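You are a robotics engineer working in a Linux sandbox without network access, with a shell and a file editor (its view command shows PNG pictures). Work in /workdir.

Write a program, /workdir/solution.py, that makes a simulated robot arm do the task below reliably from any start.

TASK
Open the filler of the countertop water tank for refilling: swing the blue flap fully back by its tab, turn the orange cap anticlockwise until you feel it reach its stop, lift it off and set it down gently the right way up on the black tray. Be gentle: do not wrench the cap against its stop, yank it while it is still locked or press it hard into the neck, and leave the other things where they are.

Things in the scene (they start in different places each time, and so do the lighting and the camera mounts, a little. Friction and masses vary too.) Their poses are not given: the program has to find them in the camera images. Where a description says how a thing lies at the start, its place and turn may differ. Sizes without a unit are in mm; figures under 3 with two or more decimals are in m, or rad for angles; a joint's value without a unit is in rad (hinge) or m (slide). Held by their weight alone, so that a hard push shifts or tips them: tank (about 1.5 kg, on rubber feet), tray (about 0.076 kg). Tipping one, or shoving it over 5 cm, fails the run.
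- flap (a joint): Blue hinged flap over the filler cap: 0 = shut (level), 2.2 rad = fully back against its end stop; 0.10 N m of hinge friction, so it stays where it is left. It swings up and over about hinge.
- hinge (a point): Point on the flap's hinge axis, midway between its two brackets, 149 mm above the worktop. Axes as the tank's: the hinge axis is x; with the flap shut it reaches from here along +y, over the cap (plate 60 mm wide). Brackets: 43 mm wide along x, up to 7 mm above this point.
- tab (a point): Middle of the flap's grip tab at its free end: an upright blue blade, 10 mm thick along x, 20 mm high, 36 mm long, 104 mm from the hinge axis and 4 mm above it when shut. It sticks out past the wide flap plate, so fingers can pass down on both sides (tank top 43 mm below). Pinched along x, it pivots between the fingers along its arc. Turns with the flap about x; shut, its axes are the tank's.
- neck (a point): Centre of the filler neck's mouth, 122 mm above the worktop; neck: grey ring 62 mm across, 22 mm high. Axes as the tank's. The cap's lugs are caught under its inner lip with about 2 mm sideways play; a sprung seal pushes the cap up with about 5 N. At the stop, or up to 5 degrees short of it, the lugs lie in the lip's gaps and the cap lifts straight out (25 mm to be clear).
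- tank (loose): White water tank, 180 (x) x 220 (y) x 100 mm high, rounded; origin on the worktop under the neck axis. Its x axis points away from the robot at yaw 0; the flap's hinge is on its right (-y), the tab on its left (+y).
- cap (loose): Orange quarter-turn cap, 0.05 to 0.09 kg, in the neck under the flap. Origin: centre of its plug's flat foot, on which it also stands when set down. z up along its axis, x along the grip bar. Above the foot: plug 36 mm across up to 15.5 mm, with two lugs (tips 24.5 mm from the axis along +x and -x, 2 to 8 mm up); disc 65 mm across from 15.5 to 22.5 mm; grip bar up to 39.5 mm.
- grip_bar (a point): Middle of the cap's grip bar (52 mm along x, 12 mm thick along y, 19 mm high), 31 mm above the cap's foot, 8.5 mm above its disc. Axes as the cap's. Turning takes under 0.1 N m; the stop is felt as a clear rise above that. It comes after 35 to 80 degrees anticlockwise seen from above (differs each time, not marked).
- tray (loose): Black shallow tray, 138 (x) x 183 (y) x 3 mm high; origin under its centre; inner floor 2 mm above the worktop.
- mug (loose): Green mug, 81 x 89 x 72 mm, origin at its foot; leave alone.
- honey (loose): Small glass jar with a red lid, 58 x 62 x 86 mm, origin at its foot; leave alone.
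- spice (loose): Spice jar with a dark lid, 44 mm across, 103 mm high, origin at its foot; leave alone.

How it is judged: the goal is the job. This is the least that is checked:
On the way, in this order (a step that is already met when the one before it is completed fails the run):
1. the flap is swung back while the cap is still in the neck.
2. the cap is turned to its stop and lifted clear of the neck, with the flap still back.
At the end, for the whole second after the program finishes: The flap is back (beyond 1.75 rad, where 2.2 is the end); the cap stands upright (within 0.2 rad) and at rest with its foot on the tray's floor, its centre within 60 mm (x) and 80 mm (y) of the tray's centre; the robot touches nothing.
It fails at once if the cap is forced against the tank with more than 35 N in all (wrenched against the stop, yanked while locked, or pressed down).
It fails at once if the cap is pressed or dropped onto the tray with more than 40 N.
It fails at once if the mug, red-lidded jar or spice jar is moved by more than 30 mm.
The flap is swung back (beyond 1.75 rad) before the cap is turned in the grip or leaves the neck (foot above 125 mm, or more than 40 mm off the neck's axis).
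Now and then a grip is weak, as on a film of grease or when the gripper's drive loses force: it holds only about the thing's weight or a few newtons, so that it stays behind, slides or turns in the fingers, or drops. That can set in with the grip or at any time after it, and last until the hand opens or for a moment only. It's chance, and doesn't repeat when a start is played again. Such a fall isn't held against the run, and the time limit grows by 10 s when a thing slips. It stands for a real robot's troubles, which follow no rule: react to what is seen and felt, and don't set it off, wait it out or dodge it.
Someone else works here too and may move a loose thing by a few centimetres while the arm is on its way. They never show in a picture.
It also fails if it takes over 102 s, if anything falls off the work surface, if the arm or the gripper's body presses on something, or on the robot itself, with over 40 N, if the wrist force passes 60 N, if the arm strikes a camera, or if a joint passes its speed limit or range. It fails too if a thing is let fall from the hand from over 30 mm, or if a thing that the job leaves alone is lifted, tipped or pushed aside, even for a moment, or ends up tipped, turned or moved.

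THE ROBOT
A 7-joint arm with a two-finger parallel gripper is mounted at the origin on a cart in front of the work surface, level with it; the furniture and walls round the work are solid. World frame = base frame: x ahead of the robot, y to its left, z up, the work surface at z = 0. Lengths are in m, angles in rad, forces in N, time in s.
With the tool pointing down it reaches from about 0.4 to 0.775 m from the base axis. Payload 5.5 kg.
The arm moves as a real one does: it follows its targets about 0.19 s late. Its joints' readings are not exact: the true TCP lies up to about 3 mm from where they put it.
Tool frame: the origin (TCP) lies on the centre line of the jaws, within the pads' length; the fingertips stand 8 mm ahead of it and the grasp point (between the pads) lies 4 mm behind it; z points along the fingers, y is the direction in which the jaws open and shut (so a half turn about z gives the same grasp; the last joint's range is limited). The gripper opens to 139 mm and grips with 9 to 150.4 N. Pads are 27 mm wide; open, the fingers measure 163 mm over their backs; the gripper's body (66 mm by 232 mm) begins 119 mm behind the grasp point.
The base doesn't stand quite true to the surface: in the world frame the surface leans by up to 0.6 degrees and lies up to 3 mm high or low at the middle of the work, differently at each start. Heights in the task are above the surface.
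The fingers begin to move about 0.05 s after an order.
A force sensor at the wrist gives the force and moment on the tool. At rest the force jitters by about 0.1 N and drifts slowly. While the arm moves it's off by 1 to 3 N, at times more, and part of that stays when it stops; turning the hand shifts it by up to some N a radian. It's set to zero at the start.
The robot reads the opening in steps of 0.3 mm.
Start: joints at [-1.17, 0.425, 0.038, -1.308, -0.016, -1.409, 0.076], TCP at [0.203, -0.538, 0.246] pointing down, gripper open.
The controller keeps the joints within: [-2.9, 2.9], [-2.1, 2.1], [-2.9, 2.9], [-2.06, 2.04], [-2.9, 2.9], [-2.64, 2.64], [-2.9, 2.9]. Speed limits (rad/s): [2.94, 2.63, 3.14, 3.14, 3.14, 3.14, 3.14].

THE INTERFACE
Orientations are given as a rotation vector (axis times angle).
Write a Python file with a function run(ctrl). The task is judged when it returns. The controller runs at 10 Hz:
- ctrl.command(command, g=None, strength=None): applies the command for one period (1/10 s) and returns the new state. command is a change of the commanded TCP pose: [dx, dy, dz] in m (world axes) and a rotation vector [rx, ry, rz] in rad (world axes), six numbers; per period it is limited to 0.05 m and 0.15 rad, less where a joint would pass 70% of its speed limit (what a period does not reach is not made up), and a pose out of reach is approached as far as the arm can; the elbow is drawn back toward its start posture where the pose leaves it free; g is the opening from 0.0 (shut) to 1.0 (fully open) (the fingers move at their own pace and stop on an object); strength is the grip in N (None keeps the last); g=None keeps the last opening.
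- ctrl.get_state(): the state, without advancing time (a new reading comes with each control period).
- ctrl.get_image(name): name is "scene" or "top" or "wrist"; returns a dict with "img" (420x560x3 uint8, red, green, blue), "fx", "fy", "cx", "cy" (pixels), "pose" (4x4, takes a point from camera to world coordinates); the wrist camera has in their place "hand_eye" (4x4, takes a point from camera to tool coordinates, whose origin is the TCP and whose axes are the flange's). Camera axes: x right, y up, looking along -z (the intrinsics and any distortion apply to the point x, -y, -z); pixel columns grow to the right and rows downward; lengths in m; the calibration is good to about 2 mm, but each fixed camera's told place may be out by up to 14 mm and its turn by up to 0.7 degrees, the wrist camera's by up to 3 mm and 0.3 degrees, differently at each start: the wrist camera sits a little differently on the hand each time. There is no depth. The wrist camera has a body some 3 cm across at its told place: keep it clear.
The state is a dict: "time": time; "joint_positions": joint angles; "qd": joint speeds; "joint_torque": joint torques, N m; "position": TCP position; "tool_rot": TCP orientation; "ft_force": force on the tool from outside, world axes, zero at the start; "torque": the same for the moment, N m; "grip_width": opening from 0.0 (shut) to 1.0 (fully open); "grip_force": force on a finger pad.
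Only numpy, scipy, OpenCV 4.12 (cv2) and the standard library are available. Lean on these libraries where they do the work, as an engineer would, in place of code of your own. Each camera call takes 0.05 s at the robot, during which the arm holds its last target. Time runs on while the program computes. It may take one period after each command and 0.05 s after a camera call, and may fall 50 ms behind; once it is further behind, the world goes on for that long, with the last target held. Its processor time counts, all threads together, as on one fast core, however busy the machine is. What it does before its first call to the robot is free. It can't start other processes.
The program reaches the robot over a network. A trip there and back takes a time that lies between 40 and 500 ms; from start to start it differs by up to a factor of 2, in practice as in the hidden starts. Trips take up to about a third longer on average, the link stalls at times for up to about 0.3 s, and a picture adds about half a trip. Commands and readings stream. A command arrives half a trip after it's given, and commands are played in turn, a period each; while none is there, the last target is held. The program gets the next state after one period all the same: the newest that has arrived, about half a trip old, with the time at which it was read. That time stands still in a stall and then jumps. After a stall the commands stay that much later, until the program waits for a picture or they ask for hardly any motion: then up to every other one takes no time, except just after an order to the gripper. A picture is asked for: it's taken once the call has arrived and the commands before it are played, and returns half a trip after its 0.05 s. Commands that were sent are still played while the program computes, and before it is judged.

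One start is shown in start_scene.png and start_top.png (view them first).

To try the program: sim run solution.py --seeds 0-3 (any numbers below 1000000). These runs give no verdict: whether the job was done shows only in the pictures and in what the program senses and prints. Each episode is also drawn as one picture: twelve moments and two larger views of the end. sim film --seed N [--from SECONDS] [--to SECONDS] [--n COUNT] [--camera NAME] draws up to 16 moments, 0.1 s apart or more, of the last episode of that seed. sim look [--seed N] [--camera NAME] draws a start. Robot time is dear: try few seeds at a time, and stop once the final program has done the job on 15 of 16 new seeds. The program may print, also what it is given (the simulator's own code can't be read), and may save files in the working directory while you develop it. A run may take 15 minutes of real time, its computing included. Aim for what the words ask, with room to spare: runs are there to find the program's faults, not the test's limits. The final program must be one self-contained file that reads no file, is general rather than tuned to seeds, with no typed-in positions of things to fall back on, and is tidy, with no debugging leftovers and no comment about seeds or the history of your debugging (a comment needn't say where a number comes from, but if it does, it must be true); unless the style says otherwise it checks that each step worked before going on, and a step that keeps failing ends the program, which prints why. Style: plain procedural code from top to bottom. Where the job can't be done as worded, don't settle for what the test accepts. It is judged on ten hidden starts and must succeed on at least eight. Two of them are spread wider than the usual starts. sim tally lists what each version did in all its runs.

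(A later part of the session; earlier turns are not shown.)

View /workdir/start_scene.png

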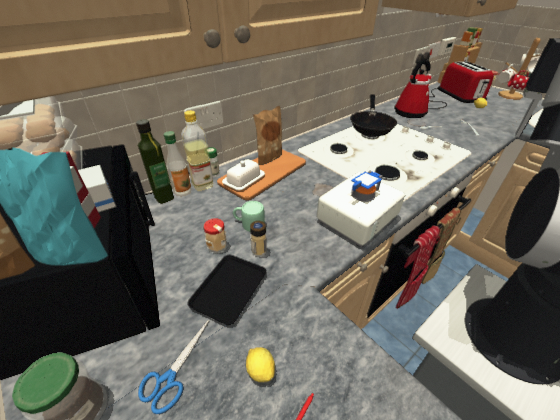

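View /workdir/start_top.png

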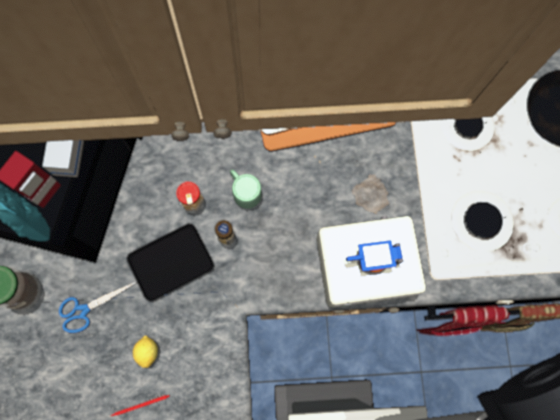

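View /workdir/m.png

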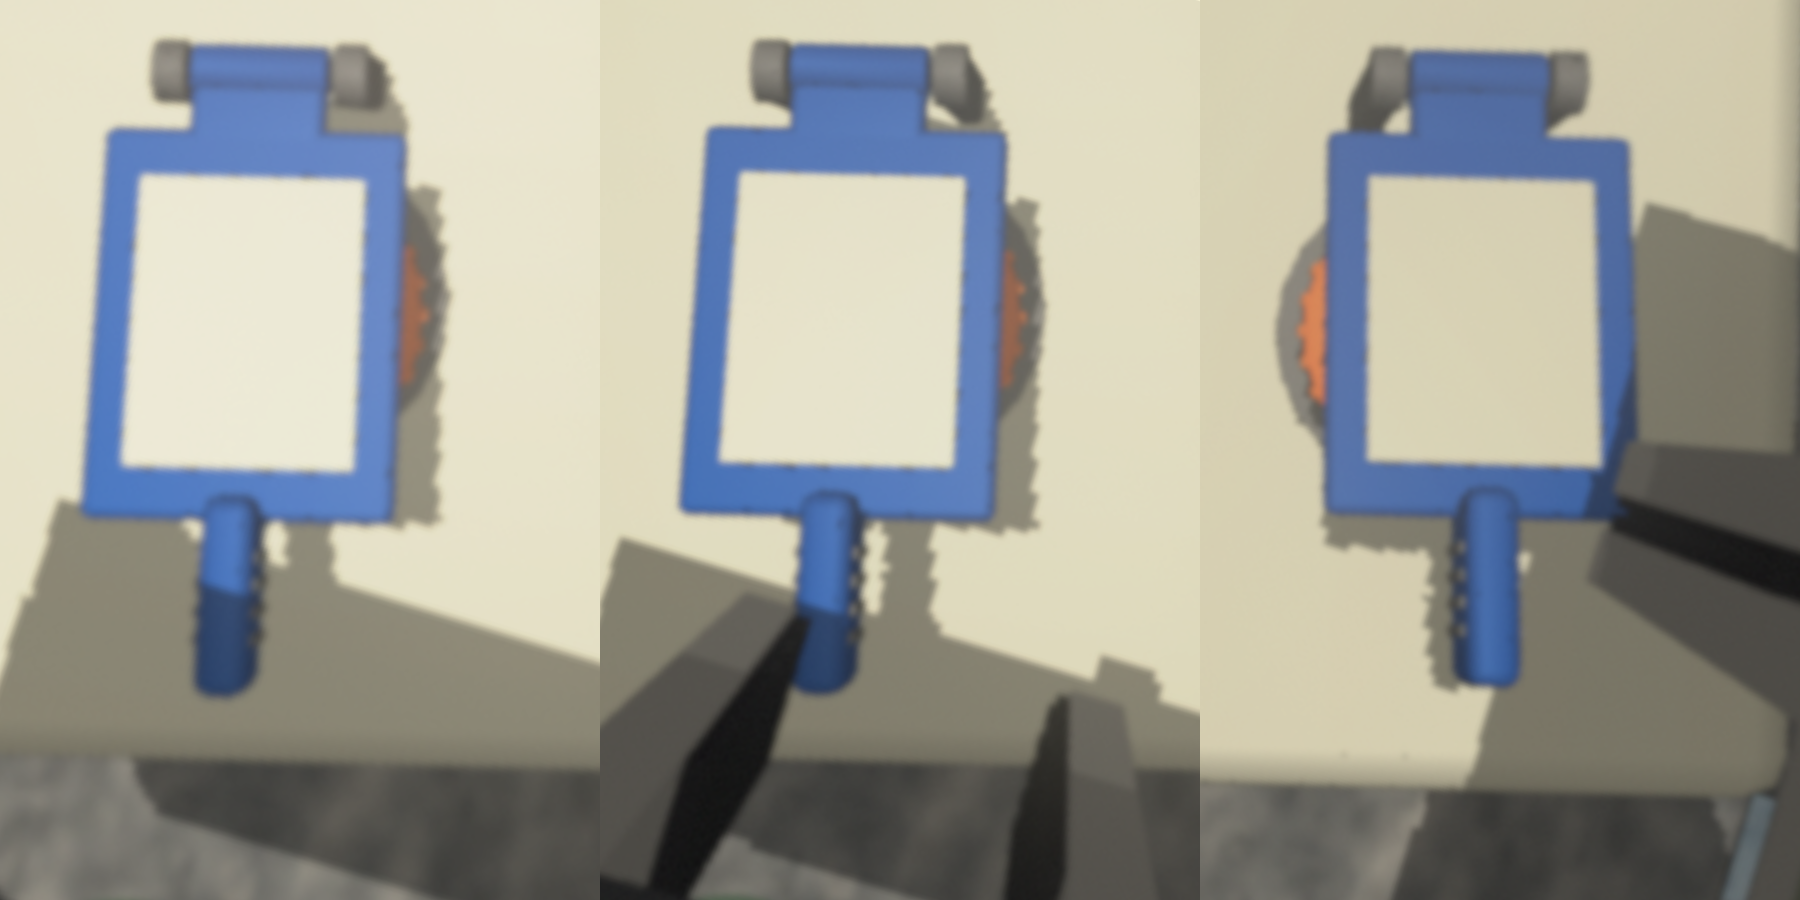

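```bash
cd /workdir; cat > vis.py <<'E'
import itertools
import cv2
import numpy as np
from scipy.optimize import least_squares
from scipy.spatial.transform import Rotation

def box(x, y, z):
    return np.array(list(itertools.product(x, y, z))) / 1000
def ring(radius,count=24):
    a=np.linspace(0,2*np.pi,count,endpoint=False)
    return radius*np.c_[np.cos(a),np.sin(a)]
def project(view, points):
    local = (points - view["pose"][:3, 3]) @ view["pose"][:3, :3]
    return np.c_[view["cx"] - view["fx"] * local[:, 0] / local[:, 2],
                 view["cy"] + view["fy"] * local[:, 1] / local[:, 2]]
def outline(chroma, blob):
    x,y,w,h=cv2.boundingRect(cv2.dilate(blob,np.ones((11,11),np.uint8)))
    fine=cv2.resize(chroma[y:y+h,x:x+w],None,fx=3,fy=3,interpolation=cv2.INTER_LINEAR)
    rough=cv2.resize(blob[y:y+h,x:x+w],None,fx=3,fy=3,interpolation=cv2.INTER_NEAREST)
    k=cv2.getStructuringElement(cv2.MORPH_ELLIPSE,(15,15))
    half=(cv2.dilate(fine,k)+cv2.erode(fine,k))/2
    k=cv2.getStructuringElement(cv2.MORPH_ELLIPSE,(11,11))
    mask=((fine>half)&cv2.dilate(rough,k))|cv2.erode(rough,k)
    c=max(cv2.findContours(mask,cv2.RETR_EXTERNAL,cv2.CHAIN_APPROX_NONE)[0],key=len)[::4,0]
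    return (c-1)/3+(x,y)
def gaps(view,parts,pts):
    out=[]
    for p in parts:
        uv=project(view,p)
        hull=uv[cv2.convexHull(uv.astype(np.float32),returnPoints=False)[:,0]]
        e=np.roll(hull,-1,0)-hull
        n=np.c_[e[:,1],-e[:,0]]/(np.linalg.norm(e,axis=1)[:,None]+1e-9)
        out.append((pts@n.T-(hull*n).sum(1)).max(1))
    return np.min(out,0)
def wv(c,s):
    T=np.eye(4);T[:3,:3]=Rotation.from_rotvec(s['tool_rot']).as_matrix();T[:3,3]=s['position']
    return dict(c,pose=T@c['hand_eye'],tool=T)
E
cat > t1.py <<'E'
from vis import *
import pickle
np.set_printoptions(precision=2,suppress=True)
D,L=pickle.load(open('d/p1.pkl','rb'))
V=[wv(d['wrist'],d['s']) for d in D[:3]]
for v in V:
    im=v['img'].astype('f4');ch=im[...,2]-im[...,0]
    m=((ch>.25*(im[...,2]+im[...,0]))&(ch>20)).astype('u1')
    n,l,st,_=cv2.connectedComponentsWithStats(m);k=1+st[1:,4].argmax()
    v['pts']=outline(ch,(l==k).astype('u1'))
def parts(p,g):
    P=[np.array([[x,*yz] for x in (-g[0],g[0]) for yz in ring(g[1],12)])/1e3,box((-g[2],g[2]),(0,15),(g[3],g[4])),box((-30,30),(g[5],g[6]),(g[3],g[4])),box((-5,5),(86,g[7]),(-6,g[8]))]
    Rm=Rotation.from_euler('ZX',[p[3],p[4]]).as_matrix()
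    return [q@Rm.T+p[:3]/1e3 for q in P]
g0=np.array([14,5,13.5,-2,2,13,90,122,14.])
def res(x):
    r=[]
    for v in V:
        w=dict(v,pose=v['pose'].copy());w['pose'][:3,3]+=v['tool'][:3,:2]@x[5:7]/1e3
        r.append(gaps(w,parts(x[:5],x[7:]),v['pts']))
    return np.r_[np.concatenate(r),(x[7:]-g0)*.5]
x=least_squares(res,np.r_[545,-85,149,.3,0,0,0,g0],loss='soft_l1',x_scale='jac').x
s=least_squares(res,x,loss='cauchy',f_scale=.4,x_scale='jac');x=s.x;print(x,np.median(abs(s.fun)))
o=[]
for v in V:
    im=cv2.resize(v['img'],None,fx=4,fy=4,interpolation=cv2.INTER_CUBIC)
    w=dict(v,pose=v['pose'].copy());w['pose'][:3,3]+=v['tool'][:3,:2]@x[5:7]/1e3
    for p in parts(x[:5],x[7:]): cv2.polylines(im,[cv2.convexHull((project(w,p)*4+1.5).round().astype('i4'))],1,(0,255,0))
    for p in v['pts']: cv2.circle(im,tuple((p*4+1.5).round().astype(int)),1,(255,0,0))
    c=(v['pts'].mean(0)*4).astype(int);o.append(cv2.getRectSubPix(im,(800 if len(o)==2 else 600,900),tuple(map(float,c))))
cv2.imwrite('m.png',np.hstack(o)[:,:,::-1])
print([round(s['grip_width']*139,1) for s in L[58:80]])
E
python3 t1.py
```

View /workdir/m.png

```text
[ 548.39 -104.62  171.47    0.27    0.13    1.35    2.24   15.78   -1.99
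   13.2   -17.11  -17.11   10.04   84.75  122.     -6.  ] 0.6826701563065853
[138.9, 138.9, 138.9, 127.0, 100.0, 71.1, 46.9, 42.4, 41.9, 41.6, 41.6, 41.6, 41.6, 41.6, 41.6, 41.6, 41.6, 41.6, 41.6, 41.6, 41.6, 41.6]
```

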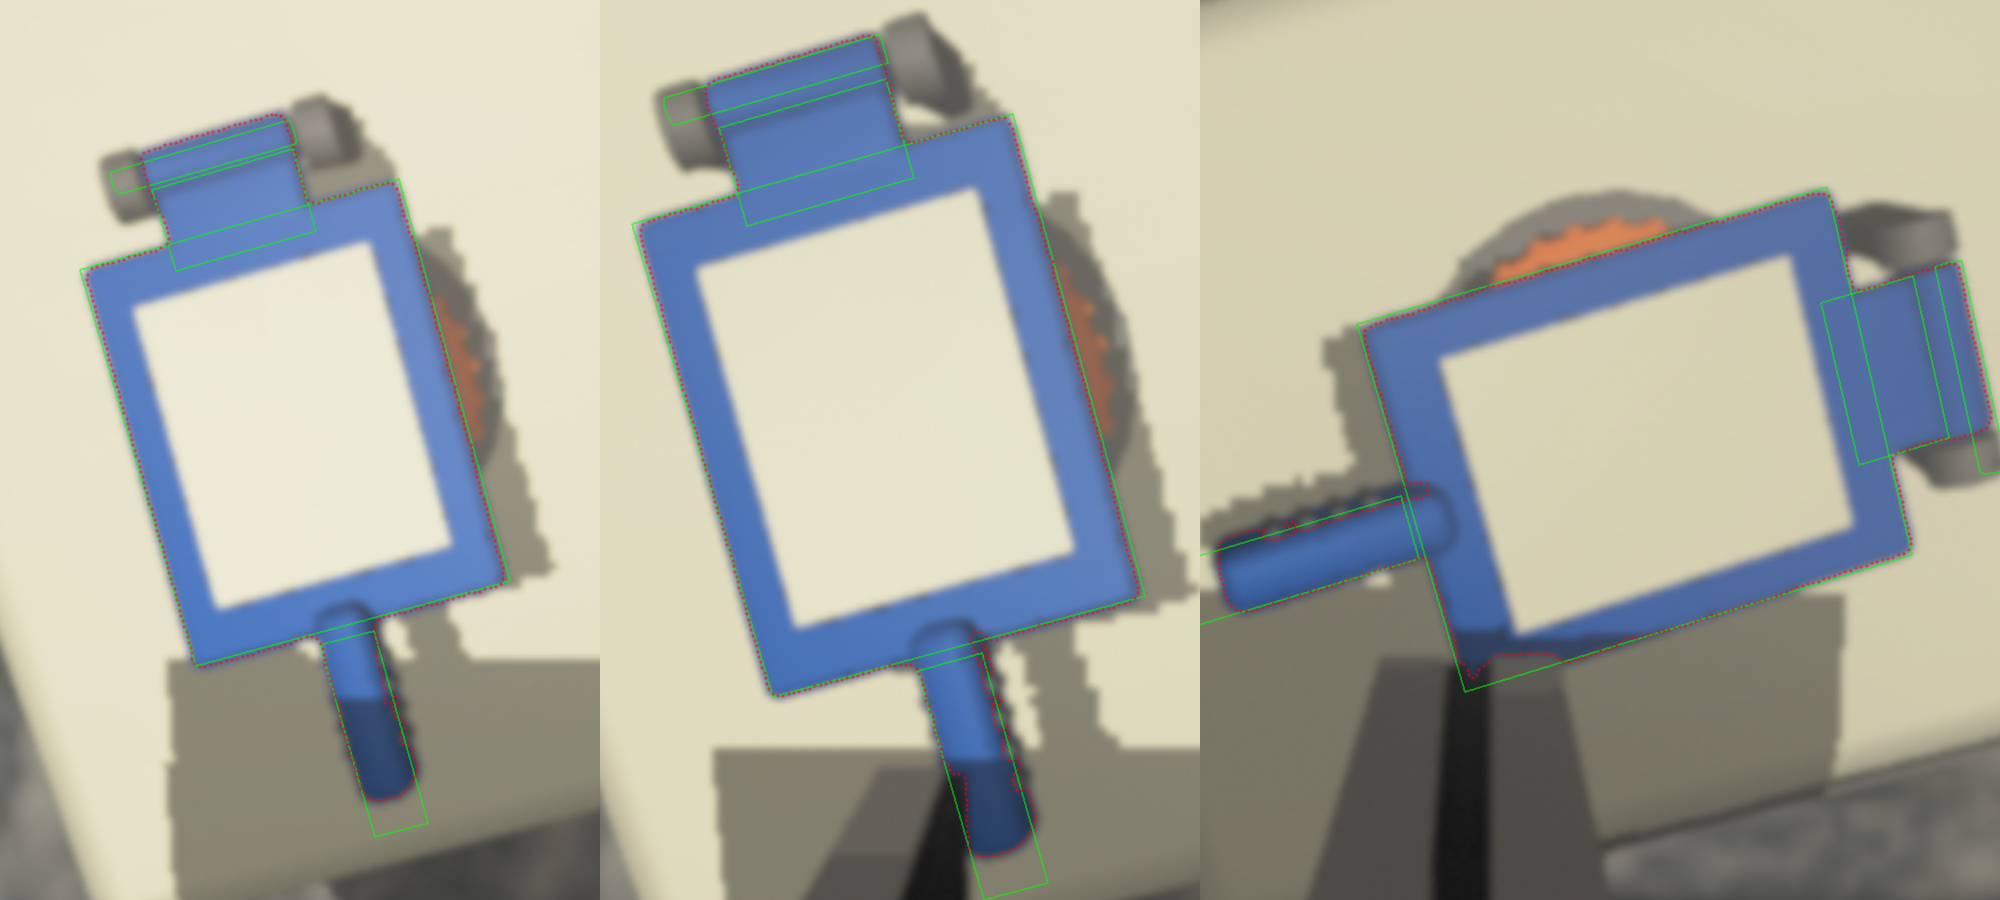

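```bash
cd /workdir; sed -i 's/(x\[7:\]-g0)\*.5\]/(x[7:]-g0)*W]/; s/^def res(x):/W=np.array([2,2,2,2,2,2,2,50,50.])\ndef res(x):/; s/np.r_\[545,-85,149,.3,0,0,0,g0\],loss=.soft_l1./np.r_[549,-102,149,.27,.13,0,0,g0],loss="linear"/; s/loss=.cauchy.,f_scale=.4/loss="soft_l1",f_scale=.5/' t1.py; python3 t1.py
```

View /workdir/m.png

```text
[ 550.15 -108.5   143.92    0.27    0.16    4.01    2.4    13.42    3.99
   13.     -6.81    1.53   14.01   90.66  122.     13.99] 0.3579431464954155
[138.9, 138.9, 138.9, 127.0, 100.0, 71.1, 46.9, 42.4, 41.9, 41.6, 41.6, 41.6, 41.6, 41.6, 41.6, 41.6, 41.6, 41.6, 41.6, 41.6, 41.6, 41.6]
```

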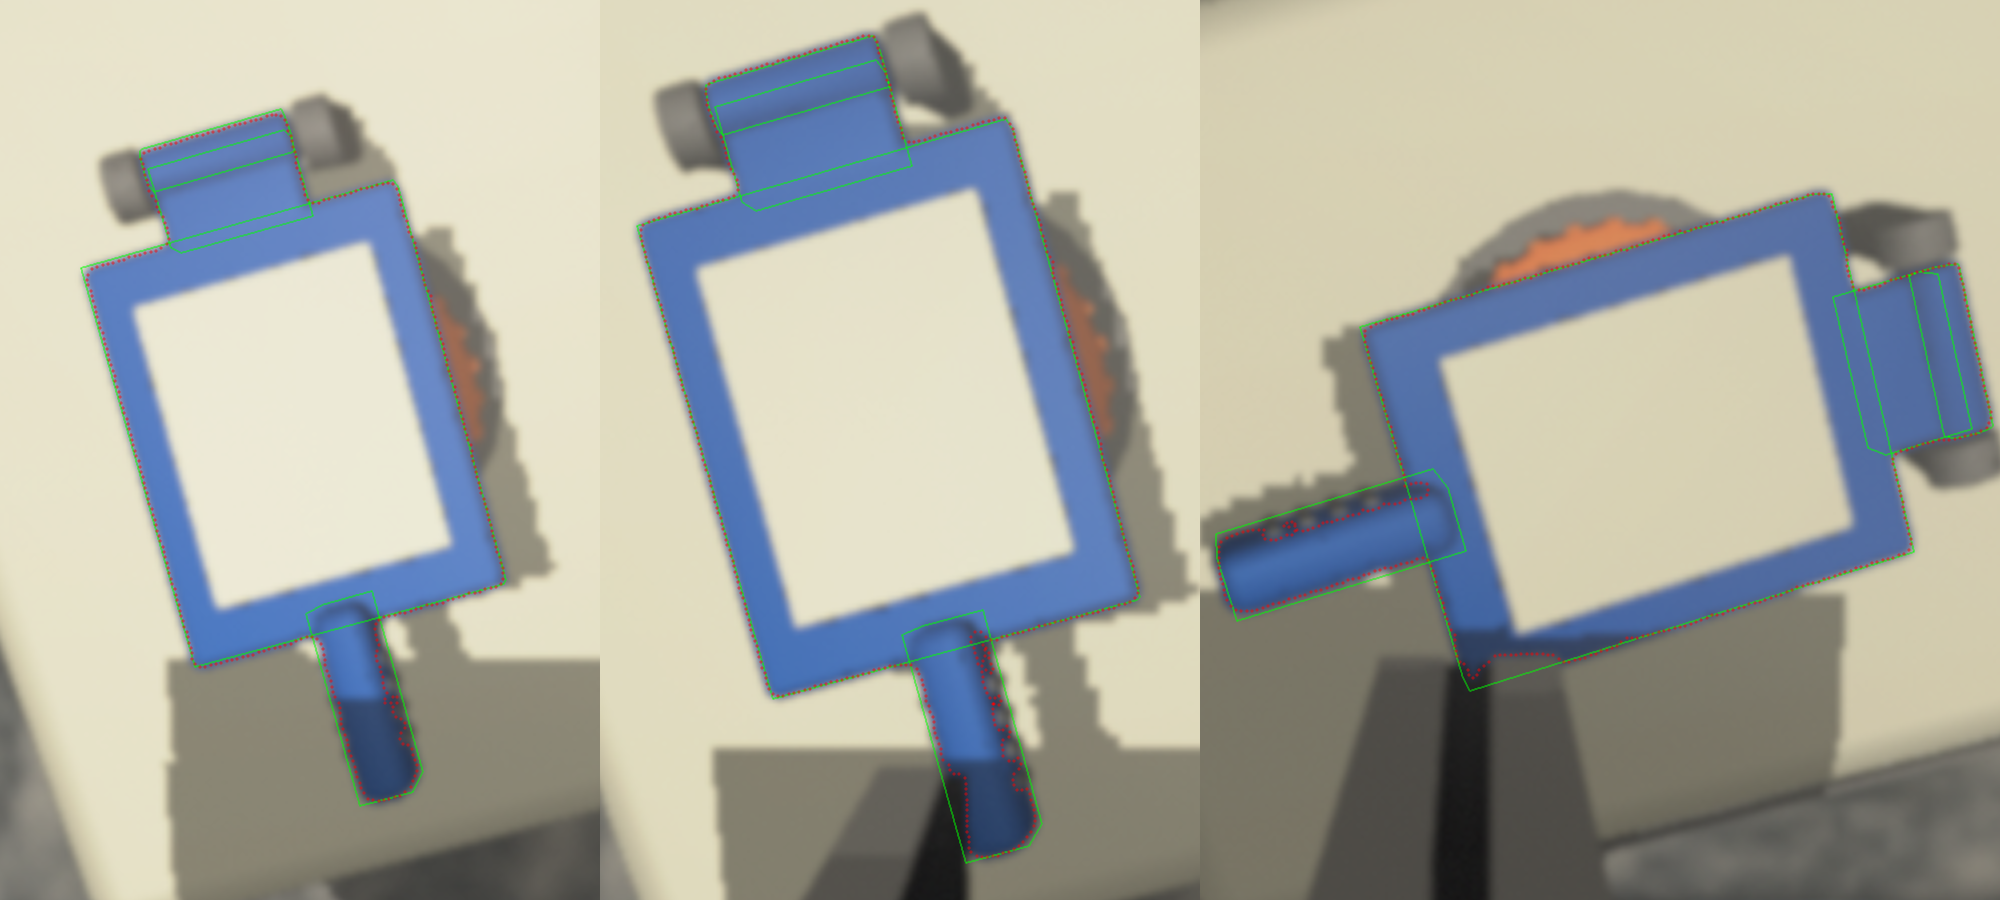

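```bash
cd /workdir; python3 - <<'E'
s=open('vis.py').read()
s=s.replace("""    c=max(cv2.findContours(mask,cv2.RETR_EXTERNAL,cv2.CHAIN_APPROX_NONE)[0],key=len)[::4,0]
    return (c-1)/3+(x,y)""","""    cs=sorted(cv2.findContours(mask,cv2.RETR_LIST,cv2.CHAIN_APPROX_NONE)[0],key=cv2.contourArea)[::-1]
    return [(c[::4,0]-1)/3+(x,y) for c in cs[:2]]""")
open('vis.py','w').write(s)
s=open('t1.py').read()
s=s.replace("v['pts']=outline","v['pts'],v['hole']=outline")
s=s.replace("(-6,g[8]))]","(-6,g[8])),box((-g[9],g[9]),(g[10],g[11]),(g[4],))]")
s=s.replace("122,14.])","122,14.,23,22,81,0])").replace("50,50.])","50,50.,.1,.1,.1,.1])").replace("[2,2,2,2,2,2,2,","[2,2,2,10,10,1,1,")
s=s.replace("r.append(gaps(w,parts(x[:5],x[7:]),v['pts']))","P=parts(x[:5],x[7:]);r.append(gaps(w,P[:-1],v['pts'])+x[-1]);r.append(gaps(w,P[-1:],v['hole'])-x[-1])")
open('t1.py','w').write(s)
E
python3 t1.py
```

View /workdir/m.png

```text
[ 549.53 -107.95  156.13    0.27    0.18    0.52    1.62   14.05    1.59
   14.11   -3.23    2.11   16.02   92.    122.     14.     20.73   27.14
   80.44    2.18] 0.2549053947846085
[138.9, 138.9, 138.9, 127.0, 100.0, 71.1, 46.9, 42.4, 41.9, 41.6, 41.6, 41.6, 41.6, 41.6, 41.6, 41.6, 41.6, 41.6, 41.6, 41.6, 41.6, 41.6]
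```

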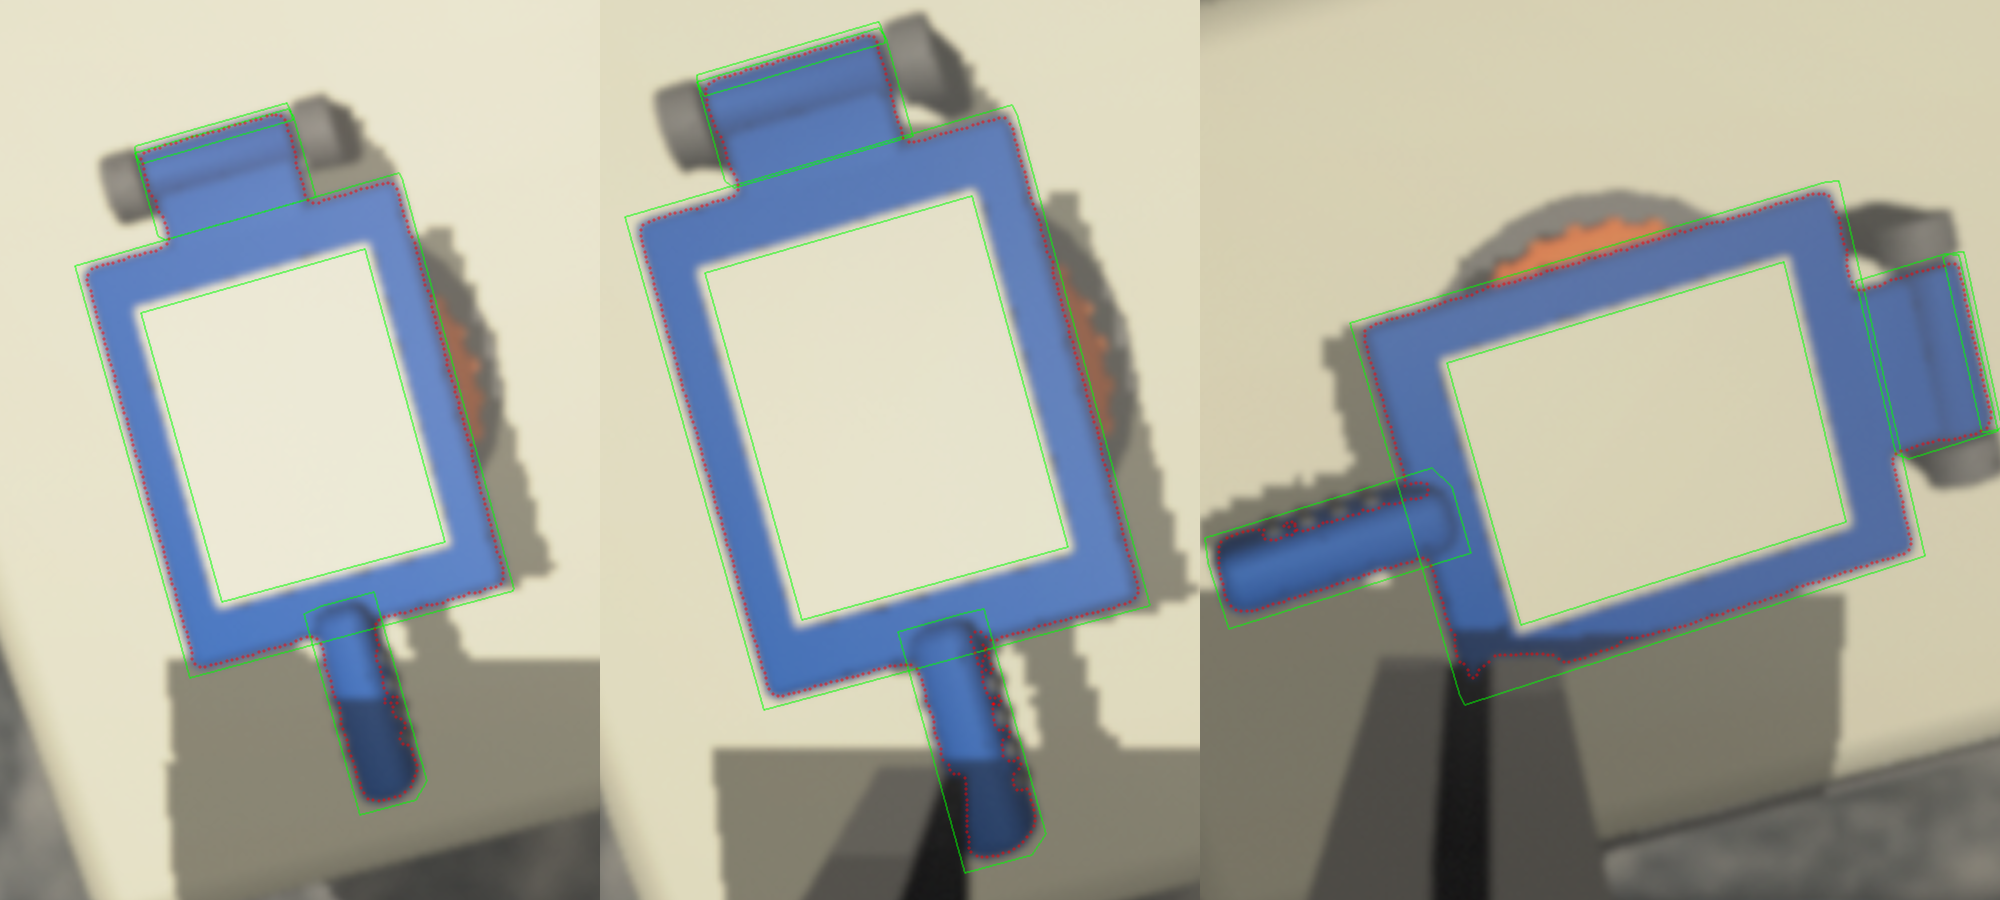

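```bash
cd /workdir; cat > t2.py <<'E'
exec(open('t1.py').read().split('def res(x)')[0])
W=np.array([2,10,2,10,10,1,1,50,50,.1,.1,.1,100]); g0[-1]=0.3
for free in ([],[0],[1],[0,1],[2,3],[0,1,2,3]):
  def res(x):
    r=[];e=np.zeros(4);e[free]=x[20:]
    for v in V:
        w=dict(v,pose=v['pose'].copy());w['pose'][:3,3]+=v['tool'][:3,:2]@x[5:7]/1e3
        w['pose'][:3,:3]=w['pose'][:3,:3]@Rotation.from_rotvec([e[2],e[3],0]).as_matrix()
        c=np.array([v['cx'],v['cy']])
        def u(p):
            q=(p-c)/v['fx'];return c+q*v['fx']*(1+e[0])*(1+e[1]*(q*q).sum(1)[:,None])
        P=parts(x[:5],x[7:20]);r.append(gaps(w,P[:-1],u(v['pts']))+x[19]);r.append(gaps(w,P[-1:],u(v['hole']))-x[19])
    return np.r_[np.concatenate(r),(x[7:20]-g0)*W]
  s=least_squares(res,np.r_[549,-107,149,.27,.16,0,0,g0,np.zeros(len(free))],loss='linear',x_scale='jac')
  s=least_squares(lambda x:res(x),s.x,loss=lambda z:np.where(np.arange(len(z))<len(z)-13,np.array([2*(np.sqrt(1+z)-1),(1+z)**-.5,-.5*(1+z)**-1.5]),np.array([z,1+0*z,0*z])),f_scale=.3,x_scale='jac')
  print(free,s.x[:20],s.x[20:]*100,round(s.cost,1),np.median(abs(s.fun)))
E
python3 t2.py
```

```text
[] [ 549.84 -107.48  144.51    0.27    0.19    3.42    2.28   13.45    4.88
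   13.4    -2.06    2.08   13.54   90.28  121.99   14.     22.79   22.65
   80.63    0.31] [] 286.8 0.3315987597613199
[0] [ 549.87 -107.52  149.23    0.27    0.19    2.32    2.3    13.46    4.88
   13.4    -2.06    2.08   13.49   90.31  121.99   14.     22.82   22.63
   80.67    0.31] [1.76] 284.8 0.30825922254510096
[1] [ 549.81 -107.31  143.68    0.27    0.19    3.63    2.25   13.43    4.89
   13.38   -2.07    2.08   13.4    90.12  121.99   14.     22.81   22.47
   80.47    0.31] [-3.81] 284.8 0.32090991762988863
[0, 1] [ 549.85 -107.41  147.39    0.27    0.19    2.76    2.27   13.44    4.88
   13.39   -2.07    2.08   13.42   90.21  121.99   14.     22.83   22.53
   80.56    0.31] [ 1.29 -2.58] 284.0 0.3054360149238558
[2, 3] [ 549.88 -107.67  143.75    0.27    0.19    0.71    3.26   13.49    4.91
   13.42   -2.06    2.07   13.48   90.39  122.     14.     22.82   22.67
   80.78    0.31] [0.94 0.28] 271.0 0.2834705488354989
[0, 1, 2, 3] [   550.35    -93.47 -10282.63      0.28      0.39   1928.79   1693.01
     14.        5.       13.56     -2.        2.       12.96     89.82
    122.       14.       11.24     34.59     67.67      0.29] [-97.79 -61.27   4.82  15.41] 11.4 0.06336790077161403
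```

```bash
cd /workdir; cat > t3.py <<'E'
from vis import *
import pickle
D,L=pickle.load(open('d/p1.pkl','rb'))
o=[]
for d in (D[0],D[3]):
    v=d['scene'];T=wv(d['wrist'],d['s'])['tool']
    im=cv2.resize(v['img'],None,fx=3,fy=3,interpolation=cv2.INTER_CUBIC)
    B=box((-33,33),(-116,116),(-123,-230))@T[:3,:3].T+T[:3,3]
    for p in project(v,B): cv2.circle(im,tuple((p*3+1).round().astype(int)),3,(0,255,0),-1)
    for z,c in ((.46,(255,0,0)),(.48,(0,255,255))):
        q=(project(v,np.array([[.655,-.19,z],[.655,.6,z]]))*3+1).round().astype(int);cv2.line(im,tuple(q[0]),tuple(q[1]),c)
    o.append(im[:650])
cv2.imwrite('m.png',np.vstack(o)[:,:,::-1])
E
python3 t3.py
```

View /workdir/m.png

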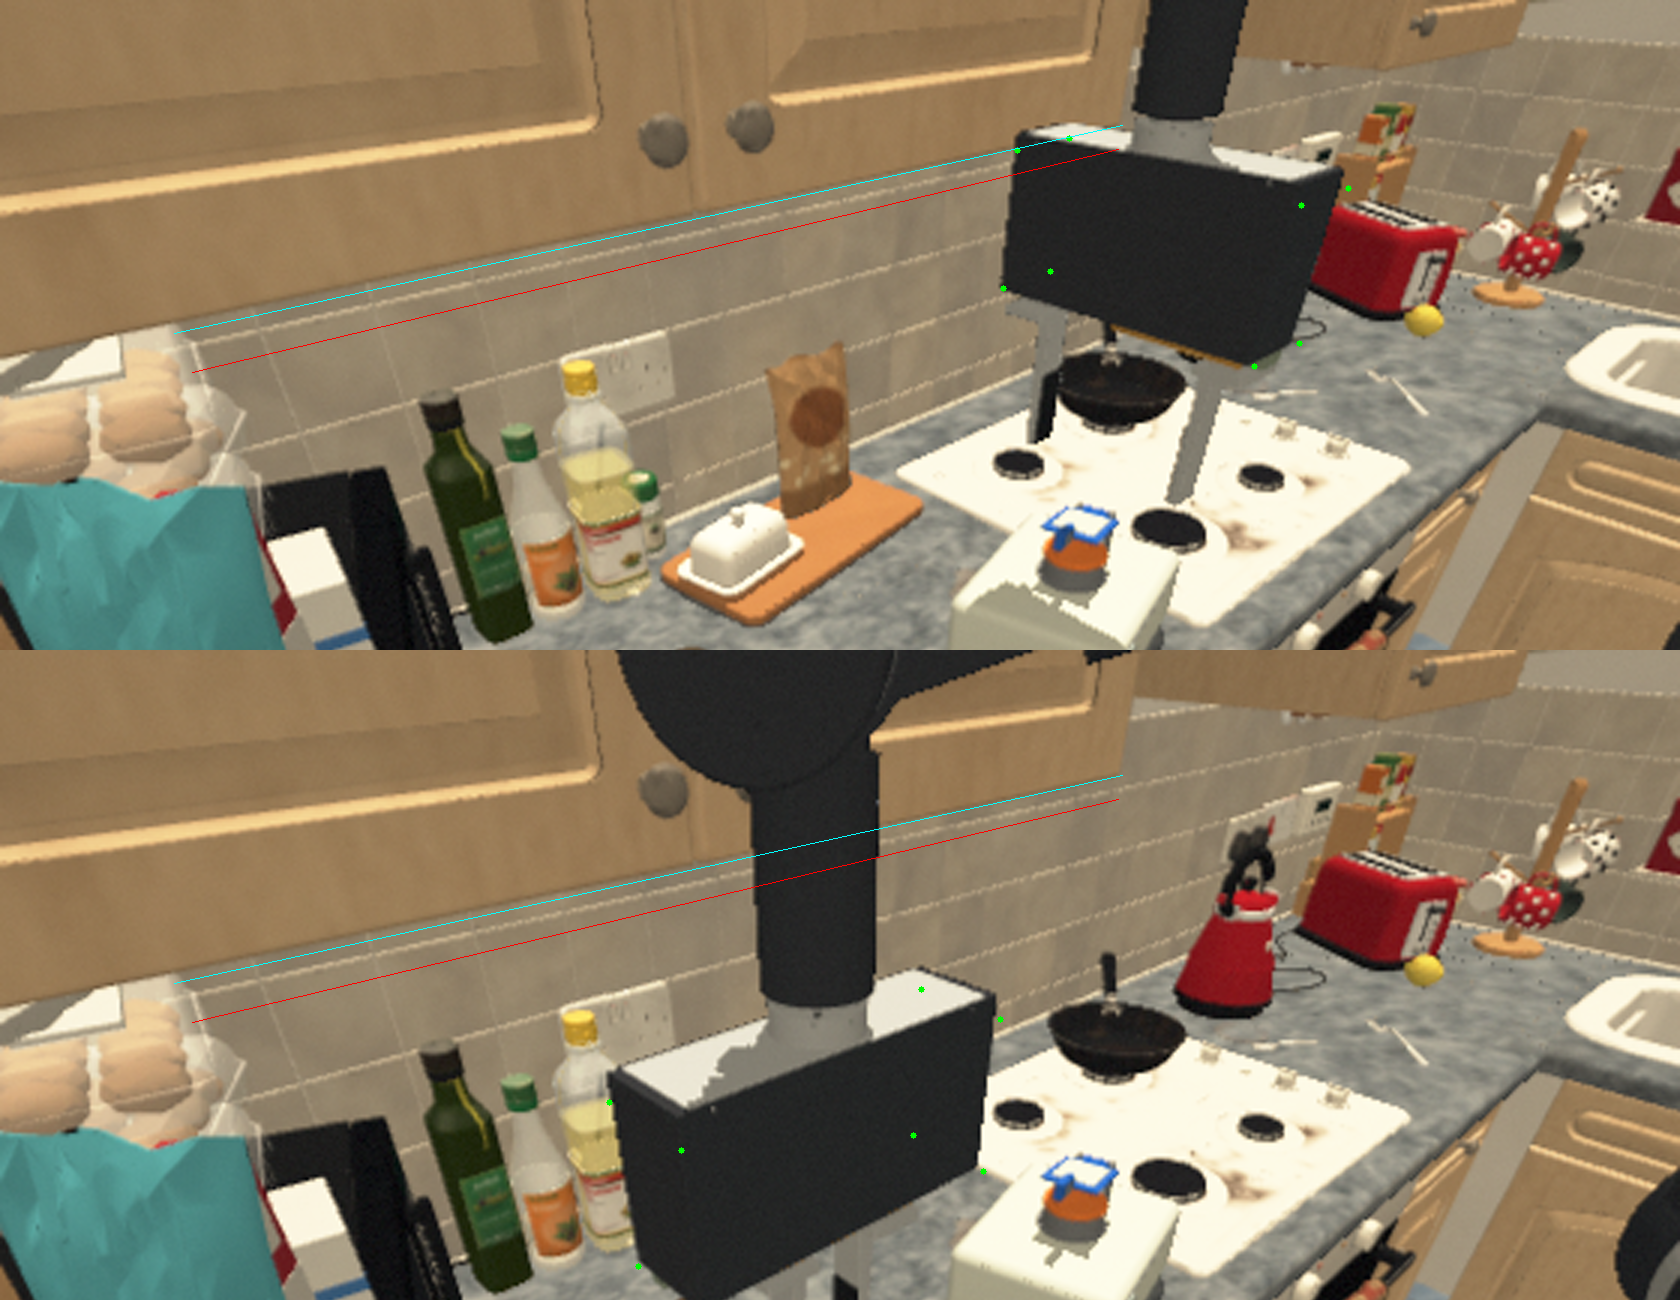

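```bash
cd /workdir; cat > solution.py <<'E'
"""Open the water tank's filler: swing the flap back, unlock the cap, set it on the tray.

A hand pose is (x, y, z, heading, lean): the tool points down, its x axis (the camera's
side) has the given heading, and it is then leant about that axis.
A flap is (hinge x, y, z, tank yaw, opening angle).
"""
import itertools

import cv2
import numpy as np
from scipy.optimize import least_squares
from scipy.spatial.transform import Rotation

QUARTER = np.pi / 2
JAW_SPAN = 0.139
TIP_AHEAD = 0.008
HINGE_HEIGHT = 0.149
FLAP_END = 2.2
PINCH_RADIUS = 0.110
CUPBOARD_FRONT, CUPBOARD_BOTTOM = 0.650, 0.475
BODY_RADIUS, BODY_TOP = 0.121, 0.250
LOOK_HEIGHT = 0.295
GRIP = 12.0
TRIES = 4

arm = {}


class Failed(Exception):
    pass


def box(x, y, z):
    return np.array(list(itertools.product(x, y, z))) / 1000


def circle(radius, count):
    angles = np.linspace(0, 2 * np.pi, count, endpoint=False)
    return radius * np.c_[np.cos(angles), np.sin(angles)]


FLAP_PARTS = [
    np.array([[x, y, z] for x in (-13.5, 13.5) for y, z in circle(5, 12)]) / 1000,
    box((-13.5, 13.5), (0, 15), (-2, 2)),
    box((-30, 30), (13.5, 90.3), (-2, 2)),
    box((-5, 5), (86, 122), (-6, 14)),
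]
FLAP_LABEL = box((-22.8, 22.8), (22.6, 80.6), (2,))

# ---------------------------------------------------------------- motion


def orientation(pose):
    return Rotation.from_euler("ZX", [pose[3], np.pi + pose[4]])


def heading_of(state):
    x_axis = Rotation.from_rotvec(state["tool_rot"]).as_matrix()[:, 0]
    return np.arctan2(x_axis[1], x_axis[0])


def wrap(angle, period=2 * np.pi):
    return (angle + period / 2) % period - period / 2


def send(ctrl, pose):
    pose = np.array(pose, float)
    rot = orientation(pose)
    change = np.r_[pose[:3] - arm["position"], (rot * arm["rot"].inv()).as_rotvec()]
    arm.update(pose=pose, position=pose[:3], rot=rot)
    return ctrl.command(change)


def hold(ctrl):
    return ctrl.command(np.zeros(6))


def settle(ctrl):
    """Wait until the arm has played its commands and stands still."""
    for _ in range(25):
        state = hold(ctrl)
        turn = (Rotation.from_rotvec(state["tool_rot"]) * arm["rot"].inv()).magnitude()
        if (np.linalg.norm(state["position"] - arm["position"]) < 0.0015 and turn < 0.006
                and np.abs(state["qd"]).max() < 0.008):
            break
    return state


def anchor(state):
    """Take a reading of the arm at rest, touching nothing, as the commanded pose."""
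    arm.update(position=state["position"].copy(), rot=Rotation.from_rotvec(state["tool_rot"]))


def move(ctrl, goal, speed=0.2, stop=None):
    start, way = arm["pose"], np.array(goal) - arm["pose"]
    distance = np.linalg.norm(way[:3])
    seconds = max(distance / speed, np.abs(way[3:]).max() / 0.9, 2 * np.sqrt(distance), 0.2)
    for t in np.linspace(0, 1, int(np.ceil(10 * seconds)) + 1)[1:]:
        state = send(ctrl, start + way * t * t * (3 - 2 * t))
        if stop and stop(state):
            return False
    return True


def creep(ctrl, path, gauge, start, end, lead, rate, stop):
    """Follow path(s), never commanding more than lead past the measured s = gauge(state)."""
    s, state, step = start, ctrl.get_state(), 0.0
    for _ in range(400):
        done = gauge(state)
        if stop(state):
            return done, True
        if done > end - 0.15 * lead(end):
            break
        step = np.clip(0.4 * (done + lead(s) - s), 0, min(0.1 * rate, step + 0.03 * rate))
        s = min(s + step, end)
        state = send(ctrl, path(s))
    return done, False


def jaws(ctrl, width, strength=GRIP):
    ctrl.command(np.zeros(6), g=width / JAW_SPAN, strength=strength)


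def gap(state):
    return state["grip_width"] * JAW_SPAN


def release(ctrl, width):
    jaws(ctrl, width)
    for _ in range(25):
        if abs(gap(hold(ctrl)) - width) < 0.003:
            return
    raise Failed("the fingers do not open")


def pinch(ctrl, thickness):
    """Shut the jaws; True if they stop on something of that thickness."""
    before = gap(ctrl.get_state())
    jaws(ctrl, 0.0)
    states = []
    for _ in range(25):
        state = hold(ctrl)
        if not states or state["time"] > states[-1]["time"]:
            states.append(state)
        widths = [gap(s) for s in states[-3:]]
        if len(widths) == 3 and np.ptp(widths) < 0.0005 and widths[-1] < before - 0.003:
            break
    return -0.002 < gap(state) - thickness < 0.008


# ---------------------------------------------------------------- vision


def wrist_view(ctrl):
    settle(ctrl)
    view = dict(ctrl.get_image("wrist"))
    state = hold(ctrl)
    view["tool"] = np.eye(4)
    view["tool"][:3, :3] = Rotation.from_rotvec(state["tool_rot"]).as_matrix()
    view["tool"][:3, 3] = state["position"]
    return shifted(view, arm["eye"])


def shifted(view, eye):
    """The wrist view with its camera moved by eye along the tool's x and y."""
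    pose = view["tool"] @ view["hand_eye"]
    pose[:3, 3] += view["tool"][:3, :2] @ eye
    return dict(view, pose=pose)


def project(view, points):
    local = (points - view["pose"][:3, 3]) @ view["pose"][:3, :3]
    return np.c_[view["cx"] - view["fx"] * local[:, 0] / local[:, 2],
                 view["cy"] + view["fy"] * local[:, 1] / local[:, 2]]


def on_plane(view, pixels, height):
    pixels = np.atleast_2d(pixels)
    rays = np.c_[(pixels[:, 0] - view["cx"]) / view["fx"], (view["cy"] - pixels[:, 1]) / view["fy"],
                 -np.ones(len(pixels))] @ view["pose"][:3, :3].T
    origin = view["pose"][:3, 3]
    return origin + rays * (height - origin[2]) / rays[:, 2:]


def disk(size):
    return cv2.getStructuringElement(cv2.MORPH_ELLIPSE, (size, size))


def blobs(mask, least):
    count, labels, stats, _ = cv2.connectedComponentsWithStats(mask.astype(np.uint8))
    return [(labels == k).astype(np.uint8) for k in range(1, count) if stats[k, 4] >= least]


def pixels_of(blob):
    return cv2.findNonZero(blob)[:, 0].astype(float)


def outlines(strength, blob):
    """Sub-pixel outlines of a blob, largest first, at half the local step in strength."""
    x, y, w, h = cv2.boundingRect(cv2.dilate(blob, disk(11)))
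    fine = cv2.resize(strength[y:y + h, x:x + w], None, fx=3, fy=3)
    rough = cv2.resize(blob[y:y + h, x:x + w], None, fx=3, fy=3, interpolation=cv2.INTER_NEAREST)
    window = np.ones((13, 13), np.uint8)
    half = (cv2.dilate(fine, window) + cv2.erode(fine, window)) / 2
    mask = ((fine > half) & cv2.dilate(rough, disk(11))) | cv2.erode(rough, disk(11))
    found = cv2.findContours(mask, cv2.RETR_LIST, cv2.CHAIN_APPROX_NONE)[0]
    found = sorted(found, key=cv2.contourArea, reverse=True)
    return [(c[::8, 0] - 1) / 3 + (x, y) for c in found if len(c) > 150]


def outside(view, parts, pixels):
    """How far each pixel lies outside the picture of a set of convex parts."""
    distances = []
    for part in parts:
        corners = project(view, part)
        hull = corners[cv2.convexHull(corners.astype(np.float32), returnPoints=False)[:, 0]]
        edges = np.roll(hull, -1, 0) - hull
        normals = np.c_[edges[:, 1], -edges[:, 0]] / (np.hypot(*edges.T)[:, None] + 1e-9)
        distances.append((pixels @ normals.T - (hull * normals).sum(1)).max(1))
    return np.min(distances, 0)


def blueness(view):
    red, green, blue = cv2.split(view["img"].astype(np.float32))
    return blue - red, (blue - red > 0.27 * (blue + red)) & (blue - red > 20) & (blue > 1.15 * green)


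def flap_blob(view, least):
    """The blue patch with the most white around it."""
    white = cv2.cvtColor(view["img"], cv2.COLOR_RGB2GRAY).astype(float) ** 2
    found = blobs(blueness(view)[1], least)
    if not found:
        return None
    return max(found, key=lambda b: white[cv2.dilate(b, disk(9)) > b].mean())


def rough_flap(view):
    """The nearly shut flap from its blue patch's middle and long axis."""
    blob = flap_blob(view, 150)
    if blob is None:
        raise Failed("the flap is not to be seen")
    points = on_plane(view, pixels_of(blob), HINGE_HEIGHT + 0.01)[:, :2]
    along = np.linalg.eigh(np.cov(points.T))[1][:, 1]
    along *= np.sign(along[1])
    hinge = points.mean(0) - 0.052 * along
    return np.r_[hinge, HINGE_HEIGHT, np.arctan2(-along[0], along[1]), 0.1]


def on_flap(flap, points):
    return Rotation.from_euler("ZX", flap[3:5]).apply(points) + flap[:3]


def flap_edges(view):
    blob = flap_blob(view, 300)
    if blob is None:
        raise Failed("the wrist camera does not see the flap")
    return outlines(blueness(view)[0], blob)


def flap_misfit(flap, view, edges):
    turn = Rotation.from_euler("ZX", flap[3:5]).as_matrix().T
    misfit = [outside(view, [part @ turn + flap[:3] for part in FLAP_PARTS], edges[0]) + 0.3]
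    if len(edges) > 1:
        misfit.append(outside(view, [FLAP_LABEL @ turn + flap[:3]], edges[1]) - 0.3)
    return np.concatenate(misfit)


def robust_fit(misfit, guess, scale):
    for loss, width in (("soft_l1", 2.0), ("cauchy", 0.7)):
        fit = least_squares(misfit, guess, loss=loss, f_scale=width, x_scale=scale,
                            max_nfev=20, ftol=1e-3)
        guess = fit.x
    return fit.x, np.median(np.abs(fit.fun))


def spread(value):
    """A prior as many small residuals, so that the robust loss does not discard it."""
    return np.full(25, value / 5)


def fit_flap_and_eye(views):
    """Two views a quarter turn apart fix the flap and the camera's place on the hand."""
    edges = [flap_edges(view) for view in views]

    def misfit(x):
        return np.concatenate([flap_misfit(x[:5], shifted(v, x[5:]), e) for v, e in zip(views, edges)]
                              + [spread((x[2] - HINGE_HEIGHT) / 0.001)])

    x, error = robust_fit(misfit, np.r_[rough_flap(views[-1]), 0, 0], [1, 1, 1, 10, 30, 1, 1])
    return x[:5], x[5:], error


def refit_flap(view, flap, angles):
    """The flap in one view, searched from its last pose at the given opening angles."""
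    edges = flap_edges(view)

    def misfit(x):
        return flap_misfit(np.insert(x, 2, flap[2]), view, edges)

    guesses = [np.r_[flap[:2], flap[3], angle] for angle in angles]
    best = min(guesses, key=lambda x: np.abs(misfit(x)).mean())
    x, error = robust_fit(misfit, best, [1, 1, 10, 30])
    return np.insert(x, 2, flap[2]), error


# ---------------------------------------------------------------- flap


def look_pose(flap, heading, ahead):
    """A pose above the flap at any angle, and short of the wall cupboard."""
    x, y = flap[:2] + ahead * np.array([-np.sin(flap[3]), np.cos(flap[3])])
    return [min(x, CUPBOARD_FRONT - BODY_RADIUS - 0.01), y, LOOK_HEIGHT, flap[3] + heading, 0]


def survey_flap(ctrl, flap):
    for _ in range(TRIES):
        pose = look_pose(flap, 0, 0.055)
        pose[0] = min(pose[0], flap[0] - 0.05)
        move(ctrl, pose, 0.25)
        anchor(settle(ctrl))
        first = wrist_view(ctrl)
        flap = rough_flap(first)
        move(ctrl, look_pose(flap, -QUARTER, 0.09))
        flap, eye, error = fit_flap_and_eye([first, wrist_view(ctrl)])
        print("survey", flap, eye, error)
        if error < 0.8 and np.linalg.norm(eye) < 0.008:
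            arm["eye"] = eye
            return flap
    raise Failed("the two views of the flap do not agree")


def pivot(flap, angle):
    return on_flap(np.r_[flap[:4], angle], [0, PINCH_RADIUS, 0.004])


def swing_lean(flap):
    """The lean toward the robot that keeps the gripper's body off the wall cupboard."""
    arc = np.array([pivot(flap, angle) for angle in np.linspace(0.6, FLAP_END, 9)])
    slope = (arc[:, 0] + BODY_RADIUS - CUPBOARD_FRONT) / (CUPBOARD_BOTTOM - arc[:, 2])
    return np.clip(np.arctan(slope.max()), 0, 0.35)


def tab_pose(flap, angle, lean, above=0.0):
    pose = np.r_[0, 0, 0, flap[3] - QUARTER, lean]
    pose[:3] = pivot(flap, angle) - orientation(pose).apply([0, 0, 0.002 + above])
    return pose


def swing(ctrl, flap, lean):
    """Carry the pinched tab along its arc until the end stop is felt or the tab is lost."""
    rest = settle(ctrl)
    offset = arm["pose"][:3] - pivot(flap, flap[4])
    to_tank = Rotation.from_euler("Z", -flap[3])

    def angle_of(state):
        _, y, z = to_tank.apply(state["position"] - offset - flap[:3])
        return np.arctan2(z, y) - np.arctan2(0.004, PINCH_RADIUS)

    def stop(state):
        angle = angle_of(state)
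        force = to_tank.apply(state["ft_force"] - rest["ft_force"])
        against = force[1] * np.sin(angle) - force[2] * np.cos(angle)
        print(f"sw {state['time']:.1f} {angle:.2f} {against:.1f}", force.round(1), round(gap(state) * 1000, 1), round(state["grip_force"],1))
        return (gap(state) < 0.006 or np.linalg.norm(force) > 20
                or (angle > FLAP_END - 0.15 and against > 5))

    creep(ctrl, lambda angle: tab_pose(flap, angle, lean), angle_of, flap[4], FLAP_END + 0.08,
          lambda angle: np.clip(FLAP_END - 0.05 - angle, 0.05, 0.5), 0.55, stop)


def open_flap(ctrl, flap):
    for _ in range(TRIES):
        jaws(ctrl, 0.045)
        for _ in range(TRIES):
            lean = swing_lean(flap)
            move(ctrl, tab_pose(flap, flap[4], lean, 0.04))
            seen, error = refit_flap(wrist_view(ctrl), flap, [flap[4]])
            shift = np.linalg.norm(pivot(seen, seen[4]) - pivot(flap, flap[4]))
            print("hover", seen, error, shift, lean)
            flap = seen
            if shift < 0.005:
                break
        move(ctrl, tab_pose(flap, flap[4], lean), 0.05)
        settle(ctrl)
        if pinch(ctrl, 0.010):
            swing(ctrl, flap, lean)
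        release(ctrl, 0.045)
        up = arm["pose"].copy()
        up[:3] -= arm["rot"].apply([0, 0, LOOK_HEIGHT - up[2]])
        move(ctrl, up)
        jaws(ctrl, 0.1)
        move(ctrl, look_pose(flap, -QUARTER, 0.02))
        flap, error = refit_flap(wrist_view(ctrl), flap, np.linspace(0, FLAP_END, 23))
        print("after", flap, error)
        if flap[4] > FLAP_END - 0.1:
            return flap
    raise Failed("the flap does not stay back")


def run(ctrl):
    state = ctrl.get_state()
    anchor(state)
    arm.update(pose=np.r_[state["position"], heading_of(state), 0], eye=np.zeros(2))
    flap = survey_flap(ctrl, rough_flap(ctrl.get_image("top")))
    flap = open_flap(ctrl, flap)
    neck = on_flap(np.r_[flap[:4], 0], [0, 0.05, 0])
    move(ctrl, [min(neck[0], .52), neck[1], 0.29, flap[3] - QUARTER, 0])
    move(ctrl, [neck[0], neck[1], 0.2, flap[3] - QUARTER, 0]) if neck[0] < .52 else (move(ctrl, [.52, neck[1], 0.2, flap[3] - QUARTER, 0]), move(ctrl, [neck[0], neck[1], 0.2, flap[3] - QUARTER, 0]))
    wrist_view(ctrl)
    move(ctrl, [neck[0], neck[1], 0.2, flap[3], 0])
    wrist_view(ctrl)
E
cat > dev.py <<'E'
import pickle, time, traceback, numpy as np
np.set_printoptions(precision=4,suppress=True)
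G={'__name__':'sol'}
exec(compile(open('/workdir/solution.py').read(),'solution.py','exec'),G)
class Tap:
    def __init__(s,c): s.c=c; s.L=[]; s.I=[]
    def command(s,cmd,g=None,strength=None):
        r=s.c.command(cmd,g=g,strength=strength); s.L.append(dict(r,cmd=G['arm'].get('pose'),g=g)); return r
    def get_state(s): return s.c.get_state()
    def get_image(s,n):
        r=s.c.get_image(n); s.I.append(dict(r,name=n,s=s.c.get_state(),k=len(s.L),eye=G['arm'].get('eye'))); return r
def run(ctrl):
    t=Tap(ctrl)
    try: G['run'](t)
    except Exception: print(traceback.format_exc())
    tag=int(t.I[0]['fx']*1000)%100000
    print('log',tag)
    pickle.dump((t.L,t.I),open(f'/workdir/d/r{tag}.pkl','wb'))
E
cat > show.py <<'E'
import sys,pickle,cv2,numpy as np
ims=[]
for t in sys.argv[1:]:
    L,I=pickle.load(open(f'd/r{t}.pkl','rb'))
    for i,v in enumerate(I):
        m=v['img'][:,:,::-1].copy();cv2.putText(m,f"{t}:{i} t={v['s']['time']:.1f}",(5,410),0,.6,(0,255,255),1);ims.append(m)
while len(ims)%4: ims.append(ims[0]*0)
cv2.imwrite('m.png',np.vstack([np.hstack(ims[i:i+4]) for i in range(0,len(ims),4)]))
E
python3 - <<'E'
from solution import *
import pickle,time
print(orientation([0,0,0,-QUARTER,.2]).apply([0,0,-1]))
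D,L=pickle.load(open('d/p1.pkl','rb'))
print(rough_flap(pickle.load(open('d/p0.pkl','rb'))['top']))
from vis import wv
V=[wv(d['wrist'],d['s']) for d in D[:3]]
t=time.time();print(rough_flap(V[0]),fit_flap_and_eye([V[2],V[0]]),time.time()-t)
E
```

```text
[-1.98669331e-01 -2.77555756e-17  9.80066578e-01]
[ 0.53550662 -0.09029759  0.149       0.27279935  0.1       ]
[ 0.54994966 -0.10670323  0.149       0.22929107  0.1       ] (array([ 0.54995732, -0.10725356,  0.14422821,  0.27152447,  0.1873926 ]), array([0.00360084, 0.00206258]), np.float64(0.3095477929259715)) 0.09006190299987793
```

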